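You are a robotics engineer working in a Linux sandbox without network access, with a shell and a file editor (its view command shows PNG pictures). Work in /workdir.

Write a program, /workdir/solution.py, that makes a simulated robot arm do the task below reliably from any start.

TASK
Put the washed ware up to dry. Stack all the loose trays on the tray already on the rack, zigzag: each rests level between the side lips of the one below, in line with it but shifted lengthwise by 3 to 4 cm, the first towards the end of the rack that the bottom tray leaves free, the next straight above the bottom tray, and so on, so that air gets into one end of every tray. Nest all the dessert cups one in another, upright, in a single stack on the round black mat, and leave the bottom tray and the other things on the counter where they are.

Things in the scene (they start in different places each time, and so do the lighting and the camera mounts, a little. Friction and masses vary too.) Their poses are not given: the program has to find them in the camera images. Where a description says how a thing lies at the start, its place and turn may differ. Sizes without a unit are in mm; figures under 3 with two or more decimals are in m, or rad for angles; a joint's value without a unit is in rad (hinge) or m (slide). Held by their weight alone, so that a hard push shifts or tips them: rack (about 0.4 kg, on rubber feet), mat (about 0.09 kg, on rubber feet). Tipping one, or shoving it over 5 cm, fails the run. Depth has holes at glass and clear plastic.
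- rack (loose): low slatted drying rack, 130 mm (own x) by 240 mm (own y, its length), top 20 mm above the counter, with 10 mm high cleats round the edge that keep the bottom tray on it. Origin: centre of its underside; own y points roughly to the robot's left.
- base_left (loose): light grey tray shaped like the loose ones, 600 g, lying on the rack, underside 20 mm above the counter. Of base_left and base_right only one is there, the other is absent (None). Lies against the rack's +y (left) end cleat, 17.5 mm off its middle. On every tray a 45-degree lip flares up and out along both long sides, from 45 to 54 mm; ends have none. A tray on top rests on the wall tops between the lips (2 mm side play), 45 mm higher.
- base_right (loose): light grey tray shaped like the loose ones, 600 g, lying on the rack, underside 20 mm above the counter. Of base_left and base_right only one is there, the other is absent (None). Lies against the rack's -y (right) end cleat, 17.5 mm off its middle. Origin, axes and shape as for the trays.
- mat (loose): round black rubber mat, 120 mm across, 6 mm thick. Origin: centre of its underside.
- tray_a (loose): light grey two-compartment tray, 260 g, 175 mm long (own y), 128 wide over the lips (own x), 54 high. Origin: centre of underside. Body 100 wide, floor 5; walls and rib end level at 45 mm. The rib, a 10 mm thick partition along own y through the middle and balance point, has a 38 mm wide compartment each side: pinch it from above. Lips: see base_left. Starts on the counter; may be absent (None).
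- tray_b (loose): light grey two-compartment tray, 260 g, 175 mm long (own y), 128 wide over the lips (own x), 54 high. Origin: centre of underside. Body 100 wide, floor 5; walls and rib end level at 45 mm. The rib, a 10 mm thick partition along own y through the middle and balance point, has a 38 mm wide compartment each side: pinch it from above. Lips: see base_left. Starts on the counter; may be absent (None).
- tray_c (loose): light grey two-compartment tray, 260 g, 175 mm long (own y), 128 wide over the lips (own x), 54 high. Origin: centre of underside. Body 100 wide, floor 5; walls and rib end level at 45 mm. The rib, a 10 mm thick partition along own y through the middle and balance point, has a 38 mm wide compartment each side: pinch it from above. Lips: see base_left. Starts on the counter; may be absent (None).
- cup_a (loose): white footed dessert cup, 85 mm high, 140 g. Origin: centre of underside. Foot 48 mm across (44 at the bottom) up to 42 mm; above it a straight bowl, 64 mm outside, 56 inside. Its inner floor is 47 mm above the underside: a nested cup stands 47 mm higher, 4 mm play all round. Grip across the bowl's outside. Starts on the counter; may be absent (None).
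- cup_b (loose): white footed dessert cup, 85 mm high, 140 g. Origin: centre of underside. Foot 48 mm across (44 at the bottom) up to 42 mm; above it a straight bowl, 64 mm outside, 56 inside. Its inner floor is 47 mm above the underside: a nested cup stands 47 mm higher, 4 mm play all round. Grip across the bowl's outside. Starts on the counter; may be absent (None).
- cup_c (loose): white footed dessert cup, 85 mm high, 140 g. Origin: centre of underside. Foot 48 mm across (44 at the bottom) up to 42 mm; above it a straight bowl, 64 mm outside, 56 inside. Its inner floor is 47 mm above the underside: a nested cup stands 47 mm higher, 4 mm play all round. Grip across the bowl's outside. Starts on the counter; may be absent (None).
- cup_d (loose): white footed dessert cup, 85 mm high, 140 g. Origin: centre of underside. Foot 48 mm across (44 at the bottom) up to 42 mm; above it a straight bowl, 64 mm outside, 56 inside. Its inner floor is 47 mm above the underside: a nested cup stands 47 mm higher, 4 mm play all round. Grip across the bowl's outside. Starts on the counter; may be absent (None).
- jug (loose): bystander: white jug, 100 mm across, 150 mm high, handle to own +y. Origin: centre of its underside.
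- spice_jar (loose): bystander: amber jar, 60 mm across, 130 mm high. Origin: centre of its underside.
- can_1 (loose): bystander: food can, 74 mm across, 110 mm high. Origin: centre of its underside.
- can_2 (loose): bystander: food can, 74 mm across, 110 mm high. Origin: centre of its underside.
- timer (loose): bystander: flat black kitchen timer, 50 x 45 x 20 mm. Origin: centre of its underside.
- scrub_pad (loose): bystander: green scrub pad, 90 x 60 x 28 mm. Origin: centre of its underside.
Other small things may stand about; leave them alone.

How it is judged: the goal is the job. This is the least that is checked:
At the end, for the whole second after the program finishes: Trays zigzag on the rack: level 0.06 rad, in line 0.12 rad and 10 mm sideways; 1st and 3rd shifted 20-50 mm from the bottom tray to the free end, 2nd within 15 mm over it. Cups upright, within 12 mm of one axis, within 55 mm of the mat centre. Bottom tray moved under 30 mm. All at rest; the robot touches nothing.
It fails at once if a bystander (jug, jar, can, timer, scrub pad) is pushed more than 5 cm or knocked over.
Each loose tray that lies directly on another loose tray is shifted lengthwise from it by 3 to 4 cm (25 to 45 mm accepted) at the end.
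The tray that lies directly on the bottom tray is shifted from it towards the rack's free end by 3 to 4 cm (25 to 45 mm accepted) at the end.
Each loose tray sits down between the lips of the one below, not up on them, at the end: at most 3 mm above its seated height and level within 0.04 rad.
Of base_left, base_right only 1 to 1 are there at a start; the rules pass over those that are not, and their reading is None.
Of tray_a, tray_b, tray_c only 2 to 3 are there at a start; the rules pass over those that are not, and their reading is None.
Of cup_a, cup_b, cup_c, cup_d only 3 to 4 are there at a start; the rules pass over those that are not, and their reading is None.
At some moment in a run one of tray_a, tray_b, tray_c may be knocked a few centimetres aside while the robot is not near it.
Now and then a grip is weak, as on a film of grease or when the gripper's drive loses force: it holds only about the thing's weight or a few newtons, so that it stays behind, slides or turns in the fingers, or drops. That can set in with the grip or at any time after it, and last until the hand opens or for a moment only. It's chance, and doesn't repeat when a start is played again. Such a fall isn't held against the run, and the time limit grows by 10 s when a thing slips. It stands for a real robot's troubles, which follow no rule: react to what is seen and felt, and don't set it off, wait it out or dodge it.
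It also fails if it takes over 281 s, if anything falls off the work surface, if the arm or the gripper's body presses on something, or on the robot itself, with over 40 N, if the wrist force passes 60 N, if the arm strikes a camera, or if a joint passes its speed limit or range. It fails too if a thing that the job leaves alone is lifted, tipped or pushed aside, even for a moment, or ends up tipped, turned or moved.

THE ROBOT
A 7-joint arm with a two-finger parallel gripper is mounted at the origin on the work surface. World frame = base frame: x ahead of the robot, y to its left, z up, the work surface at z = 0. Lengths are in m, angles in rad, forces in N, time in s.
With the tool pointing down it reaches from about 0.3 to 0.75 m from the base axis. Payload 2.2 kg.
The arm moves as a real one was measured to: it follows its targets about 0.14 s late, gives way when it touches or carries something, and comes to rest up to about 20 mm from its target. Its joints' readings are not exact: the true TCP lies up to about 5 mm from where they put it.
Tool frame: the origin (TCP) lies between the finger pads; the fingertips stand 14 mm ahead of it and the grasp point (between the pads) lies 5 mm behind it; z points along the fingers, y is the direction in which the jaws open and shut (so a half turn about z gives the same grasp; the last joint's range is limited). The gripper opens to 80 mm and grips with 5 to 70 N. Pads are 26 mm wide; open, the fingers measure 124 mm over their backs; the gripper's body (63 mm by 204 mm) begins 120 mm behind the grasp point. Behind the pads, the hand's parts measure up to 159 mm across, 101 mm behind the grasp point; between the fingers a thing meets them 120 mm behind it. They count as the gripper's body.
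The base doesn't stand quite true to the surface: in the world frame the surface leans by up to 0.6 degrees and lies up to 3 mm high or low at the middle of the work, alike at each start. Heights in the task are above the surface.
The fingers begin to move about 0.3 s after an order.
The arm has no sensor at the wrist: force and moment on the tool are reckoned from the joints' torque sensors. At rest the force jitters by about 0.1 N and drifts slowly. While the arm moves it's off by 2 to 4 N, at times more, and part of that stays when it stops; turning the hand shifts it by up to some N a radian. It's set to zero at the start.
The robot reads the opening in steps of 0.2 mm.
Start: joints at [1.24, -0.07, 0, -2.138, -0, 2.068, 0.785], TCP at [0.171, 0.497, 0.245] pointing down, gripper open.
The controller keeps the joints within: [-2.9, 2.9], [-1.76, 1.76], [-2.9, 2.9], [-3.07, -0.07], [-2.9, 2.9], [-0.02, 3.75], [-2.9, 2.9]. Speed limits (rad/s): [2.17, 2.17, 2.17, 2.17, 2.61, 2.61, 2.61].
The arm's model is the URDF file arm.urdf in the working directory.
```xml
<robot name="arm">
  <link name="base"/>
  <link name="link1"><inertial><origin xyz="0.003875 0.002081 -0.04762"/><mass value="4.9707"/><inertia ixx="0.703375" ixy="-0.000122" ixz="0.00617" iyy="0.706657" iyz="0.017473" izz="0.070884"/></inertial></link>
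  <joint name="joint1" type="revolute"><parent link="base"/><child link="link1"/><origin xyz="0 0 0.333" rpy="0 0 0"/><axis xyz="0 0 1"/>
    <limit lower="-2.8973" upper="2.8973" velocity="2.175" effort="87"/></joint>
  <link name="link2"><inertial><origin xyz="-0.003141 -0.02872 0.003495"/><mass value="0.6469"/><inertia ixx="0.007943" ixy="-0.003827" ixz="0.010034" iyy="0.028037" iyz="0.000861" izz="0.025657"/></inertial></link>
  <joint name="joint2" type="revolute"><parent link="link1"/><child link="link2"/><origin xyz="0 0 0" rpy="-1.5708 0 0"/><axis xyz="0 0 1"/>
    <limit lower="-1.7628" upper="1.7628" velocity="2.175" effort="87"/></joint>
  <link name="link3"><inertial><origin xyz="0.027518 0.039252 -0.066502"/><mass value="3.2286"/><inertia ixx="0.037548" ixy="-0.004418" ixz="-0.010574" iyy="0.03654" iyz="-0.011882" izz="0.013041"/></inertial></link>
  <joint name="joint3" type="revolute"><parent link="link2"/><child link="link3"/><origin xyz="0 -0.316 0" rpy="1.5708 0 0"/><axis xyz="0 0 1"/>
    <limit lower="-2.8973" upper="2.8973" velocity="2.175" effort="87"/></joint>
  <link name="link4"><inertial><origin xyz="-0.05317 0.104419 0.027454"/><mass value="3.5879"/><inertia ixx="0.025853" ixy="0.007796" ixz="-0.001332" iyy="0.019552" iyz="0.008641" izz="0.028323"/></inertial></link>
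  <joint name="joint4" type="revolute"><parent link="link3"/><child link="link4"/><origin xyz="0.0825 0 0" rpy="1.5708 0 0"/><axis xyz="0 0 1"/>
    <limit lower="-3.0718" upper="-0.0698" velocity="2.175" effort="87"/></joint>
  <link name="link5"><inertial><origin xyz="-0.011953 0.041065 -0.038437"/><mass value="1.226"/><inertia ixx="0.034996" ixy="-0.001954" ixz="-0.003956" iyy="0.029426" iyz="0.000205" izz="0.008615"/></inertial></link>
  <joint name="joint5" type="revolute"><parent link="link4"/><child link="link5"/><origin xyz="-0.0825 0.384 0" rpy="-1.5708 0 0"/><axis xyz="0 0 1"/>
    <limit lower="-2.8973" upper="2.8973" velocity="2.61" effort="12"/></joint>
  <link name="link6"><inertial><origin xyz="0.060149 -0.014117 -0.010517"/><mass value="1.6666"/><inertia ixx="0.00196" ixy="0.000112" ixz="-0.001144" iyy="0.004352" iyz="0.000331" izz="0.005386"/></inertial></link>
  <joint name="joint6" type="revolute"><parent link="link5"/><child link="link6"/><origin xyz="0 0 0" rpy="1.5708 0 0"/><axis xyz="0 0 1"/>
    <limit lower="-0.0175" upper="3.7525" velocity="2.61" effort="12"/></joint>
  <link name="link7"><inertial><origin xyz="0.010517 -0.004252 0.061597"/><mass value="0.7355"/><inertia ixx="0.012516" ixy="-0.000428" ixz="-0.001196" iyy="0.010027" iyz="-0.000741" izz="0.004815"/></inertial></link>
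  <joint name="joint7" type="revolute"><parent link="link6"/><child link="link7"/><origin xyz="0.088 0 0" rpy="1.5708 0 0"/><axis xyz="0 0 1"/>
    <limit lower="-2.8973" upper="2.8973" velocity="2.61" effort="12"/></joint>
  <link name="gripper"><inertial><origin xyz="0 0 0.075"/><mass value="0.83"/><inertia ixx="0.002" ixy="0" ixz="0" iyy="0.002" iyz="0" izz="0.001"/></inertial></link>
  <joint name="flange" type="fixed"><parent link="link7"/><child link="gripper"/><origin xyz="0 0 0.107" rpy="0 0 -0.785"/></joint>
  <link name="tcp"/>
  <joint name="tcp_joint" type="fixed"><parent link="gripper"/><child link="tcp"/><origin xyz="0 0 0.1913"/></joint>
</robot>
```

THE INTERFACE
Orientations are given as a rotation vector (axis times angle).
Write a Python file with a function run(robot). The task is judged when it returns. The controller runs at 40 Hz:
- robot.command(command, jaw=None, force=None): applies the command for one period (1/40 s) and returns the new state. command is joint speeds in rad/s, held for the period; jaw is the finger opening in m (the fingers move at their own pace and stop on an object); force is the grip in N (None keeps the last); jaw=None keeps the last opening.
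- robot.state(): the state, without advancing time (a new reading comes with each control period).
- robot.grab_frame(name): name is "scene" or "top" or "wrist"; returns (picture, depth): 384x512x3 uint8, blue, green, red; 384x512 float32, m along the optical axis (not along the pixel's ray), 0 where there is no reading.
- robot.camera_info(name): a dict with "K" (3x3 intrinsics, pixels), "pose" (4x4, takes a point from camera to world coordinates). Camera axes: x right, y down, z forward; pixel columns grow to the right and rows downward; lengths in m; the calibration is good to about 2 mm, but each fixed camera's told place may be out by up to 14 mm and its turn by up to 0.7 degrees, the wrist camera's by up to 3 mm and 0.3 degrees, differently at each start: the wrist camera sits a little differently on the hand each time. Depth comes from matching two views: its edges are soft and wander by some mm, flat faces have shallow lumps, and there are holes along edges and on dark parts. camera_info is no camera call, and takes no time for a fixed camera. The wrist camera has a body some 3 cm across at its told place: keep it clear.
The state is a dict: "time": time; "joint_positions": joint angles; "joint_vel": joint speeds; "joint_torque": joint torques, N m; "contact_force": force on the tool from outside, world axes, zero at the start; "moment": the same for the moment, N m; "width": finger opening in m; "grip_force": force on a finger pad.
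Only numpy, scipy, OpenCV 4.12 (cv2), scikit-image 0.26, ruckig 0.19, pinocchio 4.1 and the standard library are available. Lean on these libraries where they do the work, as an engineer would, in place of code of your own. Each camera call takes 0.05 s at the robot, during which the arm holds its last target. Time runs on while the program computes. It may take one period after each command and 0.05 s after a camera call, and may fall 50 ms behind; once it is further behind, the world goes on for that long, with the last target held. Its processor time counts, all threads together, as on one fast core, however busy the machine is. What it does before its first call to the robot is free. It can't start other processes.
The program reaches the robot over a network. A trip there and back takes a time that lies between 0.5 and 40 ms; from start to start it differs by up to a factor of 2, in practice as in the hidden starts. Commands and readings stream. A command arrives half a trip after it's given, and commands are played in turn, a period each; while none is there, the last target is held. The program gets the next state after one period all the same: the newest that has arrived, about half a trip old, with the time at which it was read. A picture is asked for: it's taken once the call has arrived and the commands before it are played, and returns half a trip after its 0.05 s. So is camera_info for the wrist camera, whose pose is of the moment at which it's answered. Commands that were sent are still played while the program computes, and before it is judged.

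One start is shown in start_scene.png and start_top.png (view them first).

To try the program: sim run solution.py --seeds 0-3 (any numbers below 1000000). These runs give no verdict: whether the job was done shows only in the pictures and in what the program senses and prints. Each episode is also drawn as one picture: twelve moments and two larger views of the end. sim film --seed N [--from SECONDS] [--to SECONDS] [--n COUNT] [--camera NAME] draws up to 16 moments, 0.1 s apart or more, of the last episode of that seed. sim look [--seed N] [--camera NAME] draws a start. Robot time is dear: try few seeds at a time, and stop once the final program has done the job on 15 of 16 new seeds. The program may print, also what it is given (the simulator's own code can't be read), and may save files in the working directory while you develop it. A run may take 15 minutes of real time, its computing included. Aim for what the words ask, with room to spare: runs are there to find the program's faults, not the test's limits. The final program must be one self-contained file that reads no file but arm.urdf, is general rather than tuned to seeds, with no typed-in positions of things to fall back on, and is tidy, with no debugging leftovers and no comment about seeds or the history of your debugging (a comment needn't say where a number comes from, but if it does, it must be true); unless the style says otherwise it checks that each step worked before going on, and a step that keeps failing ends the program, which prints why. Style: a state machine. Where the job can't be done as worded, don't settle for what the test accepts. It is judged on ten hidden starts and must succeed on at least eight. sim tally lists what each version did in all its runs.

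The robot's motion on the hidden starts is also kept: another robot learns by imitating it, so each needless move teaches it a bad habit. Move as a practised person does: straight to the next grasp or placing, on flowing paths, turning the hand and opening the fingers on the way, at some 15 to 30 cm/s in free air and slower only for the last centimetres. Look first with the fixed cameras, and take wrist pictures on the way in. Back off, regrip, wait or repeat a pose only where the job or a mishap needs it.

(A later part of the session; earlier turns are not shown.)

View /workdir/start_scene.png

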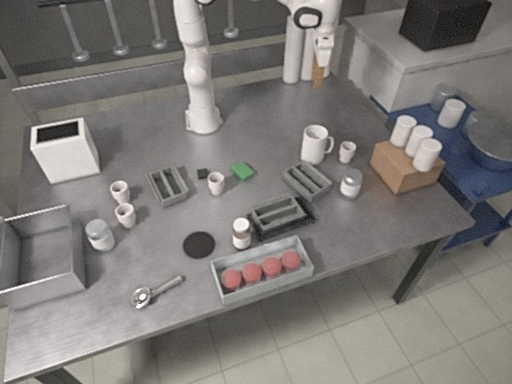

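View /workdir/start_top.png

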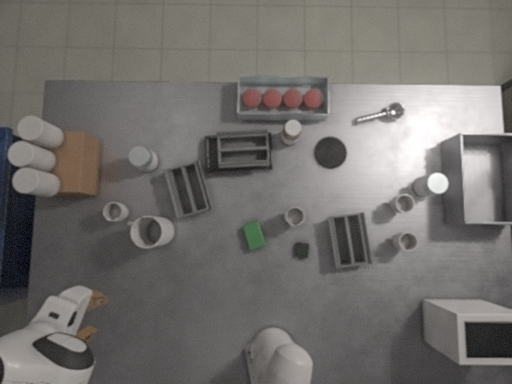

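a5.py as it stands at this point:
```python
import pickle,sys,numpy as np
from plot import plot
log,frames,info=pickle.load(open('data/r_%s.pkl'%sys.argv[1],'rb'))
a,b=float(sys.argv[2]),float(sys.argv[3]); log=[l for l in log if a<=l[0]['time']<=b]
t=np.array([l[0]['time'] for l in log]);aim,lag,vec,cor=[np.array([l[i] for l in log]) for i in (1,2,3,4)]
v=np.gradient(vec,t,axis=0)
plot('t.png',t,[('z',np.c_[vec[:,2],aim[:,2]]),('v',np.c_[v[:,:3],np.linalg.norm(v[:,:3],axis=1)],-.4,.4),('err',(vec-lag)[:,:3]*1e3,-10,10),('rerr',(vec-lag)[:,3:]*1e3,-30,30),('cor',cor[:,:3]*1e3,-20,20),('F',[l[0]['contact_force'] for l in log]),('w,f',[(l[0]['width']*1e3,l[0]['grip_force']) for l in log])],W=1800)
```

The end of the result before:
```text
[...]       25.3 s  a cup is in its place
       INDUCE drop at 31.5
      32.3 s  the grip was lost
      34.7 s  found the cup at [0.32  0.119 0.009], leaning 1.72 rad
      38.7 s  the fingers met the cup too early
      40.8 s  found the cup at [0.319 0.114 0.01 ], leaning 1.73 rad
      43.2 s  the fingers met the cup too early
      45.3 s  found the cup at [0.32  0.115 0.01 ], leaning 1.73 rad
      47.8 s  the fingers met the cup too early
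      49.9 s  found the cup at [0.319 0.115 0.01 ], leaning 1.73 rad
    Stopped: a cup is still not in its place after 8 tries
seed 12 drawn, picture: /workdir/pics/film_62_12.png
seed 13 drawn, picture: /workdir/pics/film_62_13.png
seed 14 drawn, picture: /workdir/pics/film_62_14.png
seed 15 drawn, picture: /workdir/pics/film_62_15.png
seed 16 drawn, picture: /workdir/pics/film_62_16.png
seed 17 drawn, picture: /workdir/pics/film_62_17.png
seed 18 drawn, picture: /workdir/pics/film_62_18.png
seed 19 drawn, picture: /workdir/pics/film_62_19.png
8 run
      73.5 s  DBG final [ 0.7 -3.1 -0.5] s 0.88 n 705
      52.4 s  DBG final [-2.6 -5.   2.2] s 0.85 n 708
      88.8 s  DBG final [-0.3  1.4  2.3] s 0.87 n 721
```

```bash
cd /workdir; wc -l p?.py; for s in 13 17 18 19; do sed -n "/^seed $s: [rs]/,/^seed $((s+1)): [rs]/p" o.txt | tail -n 42 | grep -v "in hand\|grasp err\|drawn"| tail -n 24| cut -c1-150; done
cat > fr.py <<'E'
import pickle,sys,numpy as np,cv2
ims=[]
for a in sys.argv[1:]:
    tag,t0,t1=a.split(':'); _,fr,_=pickle.load(open('data/r_%s.pkl'%tag,'rb')); k=0;last=-9
    for f in fr:
        t=f[2]['time']
        if float(t0)<=t<=float(t1) and t-last>.4:
            im=f[1][0].copy(); cv2.putText(im,'%s %.1f'%(tag,t),(5,20),0,.6,(0,0,255),2); ims.append(im); last=t
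ims+=[ims[0]*0]*(-len(ims)%4)
cv2.imwrite('t.png',cv2.resize(np.vstack([np.hstack(ims[i:i+4]) for i in range(0,len(ims),4)]),None,fx=.85,fy=.85))
E
python3 fr.py 19803677:42:60 19913087:26.5:37 19917289:35:46 19953204:33:39 19803777:7:15
```

View /workdir/t.png

View /workdir/pics/film_62_13.png

```text
  446 p1.py
  330 p2.py
  595 p3.py
 1371 total
      21.4 s  DBG seen [-1.4 -0.4  2.6] s 0.97 n 603
      23.0 s  DBG placing [ 0.664  0.011  0.138  1.503 -0.005 -0.011] cost 1.5
      25.4 s  DBG below [ 3.5 -0.7  1.3] s 0.94 n 103
      26.6 s  DBG seat touched True err [ 0.9  0.  -0.  -0.6  0.5 -1.1]
      27.6 s  DBG seated? [ 1.6 -1.7 -1.2] lean 0.003 yaw 0.001
      27.6 s  a tray is in its place
      27.6 s  DBG grasp tray [ 0.438 -0.213  0.026  1.363 -0.007 -0.013] cost 3.1
      29.4 s  DBG seen [ 3.2 -4.7  1.3] s 0.96 n 602
      30.9 s  DBG placing [ 0.67   0.044  0.182 -1.645  0.004  0.014] cost 4.0
      34.1 s  DBG below [-2.3  0.6  1.5] s 0.94 n 90
      35.3 s  DBG seat touched True err [-0.  -0.4 -0.6  0.6 -2.6  1.4]
      36.3 s  DBG seated? [ 0.4  1.1 -1.7] lean 0.007 yaw -0.001
      36.3 s  a tray is in its place
      36.3 s  DBG grasp cup [ 0.537  0.068  0.063 -0.075 -0.014  0.006] cost 3.1
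      38.1 s  DBG seen [-1.1 -0.4 -0.7] s 0.92 n 644
       INDUCE drop at 40.8
      39.6 s  DBG placing [ 0.633 -0.277  0.068 -0.07  -0.014  0.005] cost 0.0
      41.6 s  the grip was lost
      50.8 s  found the cup at [0.47  0.319 0.023], leaning 1.34 rad
      50.8 s  DBG seated? [-163.2  596.5   15.9] lean 1.349 yaw 1.403
      50.8 s  DBG grasp cup [0.477 0.379 0.038 1.451 0.7   0.   ] cost 35.9
      55.6 s  DBG seen [0. 0. 0.] s 0.00 n 0
      55.6 s  the cup is not where it was
seed 14: ran (58.68 s, 0.94 s of it while the program computed)
      59.9 s  DBG grasp cup [ 0.52   0.039  0.232 -0.061 -0.15   0.   ] cost 5.3
      61.6 s  DBG seen [ 1.3 -0.6  0.1] s 0.98 n 1096
      63.1 s  DBG placing [ 0.591  0.328  0.167  2.177  1.251 -0.046] cost 2.2
      66.5 s  DBG below [-2.3  0.7 -0.5] s 1.00 n 841
      68.3 s  DBG seat touched True err [ 0.1 -0.7 -0.3 -2.8  4.2 -3.5]
      69.3 s  DBG seated? [ -0.6   0.2 -10.6] lean 0.019 yaw -0.885
      69.3 s  the cup is off its seat
      69.3 s  DBG grasp cup [ 0.588  0.33   0.155  2.18  -0.015 -0.01 ] cost 3.0
      71.5 s  DBG seen [ 1.3 -1.   1.5] s 0.97 n 56
      73.0 s  DBG placing [ 0.588  0.33   0.165  2.18   0.006 -0.013] cost 0.0
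      73.8 s  DBG below [ 0.9 -1.1  1.1] s 0.91 n 236
      75.7 s  DBG seat touched True err [ 0.4  0.3  0.4  0.2 -1.3 -1.7]
      76.7 s  DBG seated? [ 1.4  0.5 -0.6] lean 0.005 yaw -0.888
      76.7 s  a cup is in its place
      76.7 s  DBG grasp cup [ 0.495 -0.508  0.064  2.169  0.003 -0.013] cost 0.0
      80.3 s  DBG seen [ 2.  -6.4  2.5] s 0.94 n 652
      81.8 s  DBG placing [ 0.59   0.329  0.212  2.169  0.004 -0.013] cost 0.0
      85.8 s  DBG below [1.  0.2 1.3] s 0.88 n 229
      87.3 s  DBG seat touched True err [-0.7 -0.6 -0.2 -0.2  0.5 -1.7]
      88.4 s  DBG seated? [ 0.6 -0.3 -1.3] lean 0.005 yaw 0.889
      88.4 s  a cup is in its place
      88.8 s  DBG final [-0.3  1.4  2.3] s 0.87 n 721
      88.8 s  all trays and cups are stacked
seed 18: ran (59.28 s, 2.79 s of it while the program computed)
      14.9 s  DBG seated? [ 238.2  337.7 -111. ] lean 0.004 yaw 0.941
      14.9 s  DBG grasp tray [ 0.378 -0.201  0.026 -0.738 -0.008  0.008] cost 0.9
      15.5 s  DBG seen [ 0.2 -0.4  1.4] s 0.97 n 619
      17.1 s  DBG placing [ 0.65   0.107  0.14  -1.678  0.004  0.011] cost 3.2
      19.7 s  DBG below [ 0.7 -4.2 -0.5] s 0.93 n 83
      21.0 s  DBG seat touched True err [0.3 0.1 0.1 0.3 0.6 2.4]
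      22.0 s  DBG seated? [-0.9 -1.4 -1. ] lean 0.004 yaw 0.001
      22.0 s  a tray is in its place
      22.0 s  DBG grasp tray [ 0.563 -0.285  0.028  0.936 -0.009 -0.006] cost 3.1
      24.5 s  DBG seen [ 1.4 -1.6  2.6] s 0.97 n 613
       INDUCE drop at 28.2
      26.0 s  DBG placing [ 0.647  0.079  0.184  1.465 -0.005 -0.011] cost 0.5
      28.3 s  DBG below [-1.4  4.2  0.7] s 0.95 n 91
      28.7 s  DBG seat touched True err [ 1.2 -0.6 26.7 -5.2  9.8  1.6]
      30.1 s  DBG seated? [6.7 0.8 0.9] lean 0.005 yaw -0.013
      30.1 s  a tray is in its place
      30.1 s  DBG grasp cup [ 0.45   0.108  0.063  1.421 -0.005 -0.01 ] cost 0.8
      31.4 s  DBG seen [-2.4 -1.7  0. ] s 0.96 n 653
       INDUCE drop at 34.5
      32.9 s  DBG placing [ 0.551  0.327  0.069  1.421 -0.005 -0.01 ] cost 0.0
      34.9 s  the cup is not seen in the fingers
      35.3 s  the grip was lost
    Stopped: a cup is still not in its place after 8 tries
seed 19: ran (51.33 s, 0.92 s of it while the program computed)
      25.3 s  DBG grasp cup [ 0.473 -0.418  0.061  0.224 -0.013  0.003] cost 0.6
      28.2 s  DBG seen [ 2.  -0.6  1.6] s 0.95 n 647
       INDUCE drop at 31.5
      29.8 s  DBG placing [ 0.451  0.254  0.116  0.225 -0.013  0.002] cost 0.0
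      32.3 s  the grip was lost
      34.7 s  found the cup at [0.32  0.119 0.009], leaning 1.72 rad
      34.7 s  DBG seated? [-132.7 -134.6  -44.2] lean 1.735 yaw 1.358
      34.7 s  DBG grasp cup [ 3.800e-01  1.360e-01 -1.000e-03  3.422e+00 -5.000e-01  0.000e+00] cost 40.7
      37.7 s  DBG seen [ 1.1 -3.   0.1] s 0.95 n 874
      38.7 s  the fingers met the cup too early
      40.8 s  found the cup at [0.319 0.114 0.01 ], leaning 1.73 rad
      40.8 s  DBG seated? [-133.8 -138.9  -43. ] lean 1.743 yaw 1.434
      40.8 s  DBG grasp cup [ 3.790e-01  1.300e-01 -1.000e-03  3.396e+00 -5.000e-01  0.000e+00] cost 37.9
      42.2 s  DBG seen [ 1.2  0.2 -1.2] s 0.93 n 844
      43.2 s  the fingers met the cup too early
      45.3 s  found the cup at [0.32  0.115 0.01 ], leaning 1.73 rad
      45.3 s  DBG seated? [-133.4 -138.3  -43. ] lean 1.740 yaw 1.416
      45.3 s  DBG grasp cup [ 3.800e-01  1.290e-01 -1.000e-03  3.368e+00 -5.000e-01  0.000e+00] cost 37.8
      46.8 s  DBG seen [ 1.3 -0.3 -1. ] s 0.94 n 843
      47.8 s  the fingers met the cup too early
      49.9 s  found the cup at [0.319 0.115 0.01 ], leaning 1.73 rad
      49.9 s  DBG seated? [-133.9 -138.   -42.7] lean 1.748 yaw 1.449
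    Stopped: a cup is still not in its place after 8 tries
8 run
```

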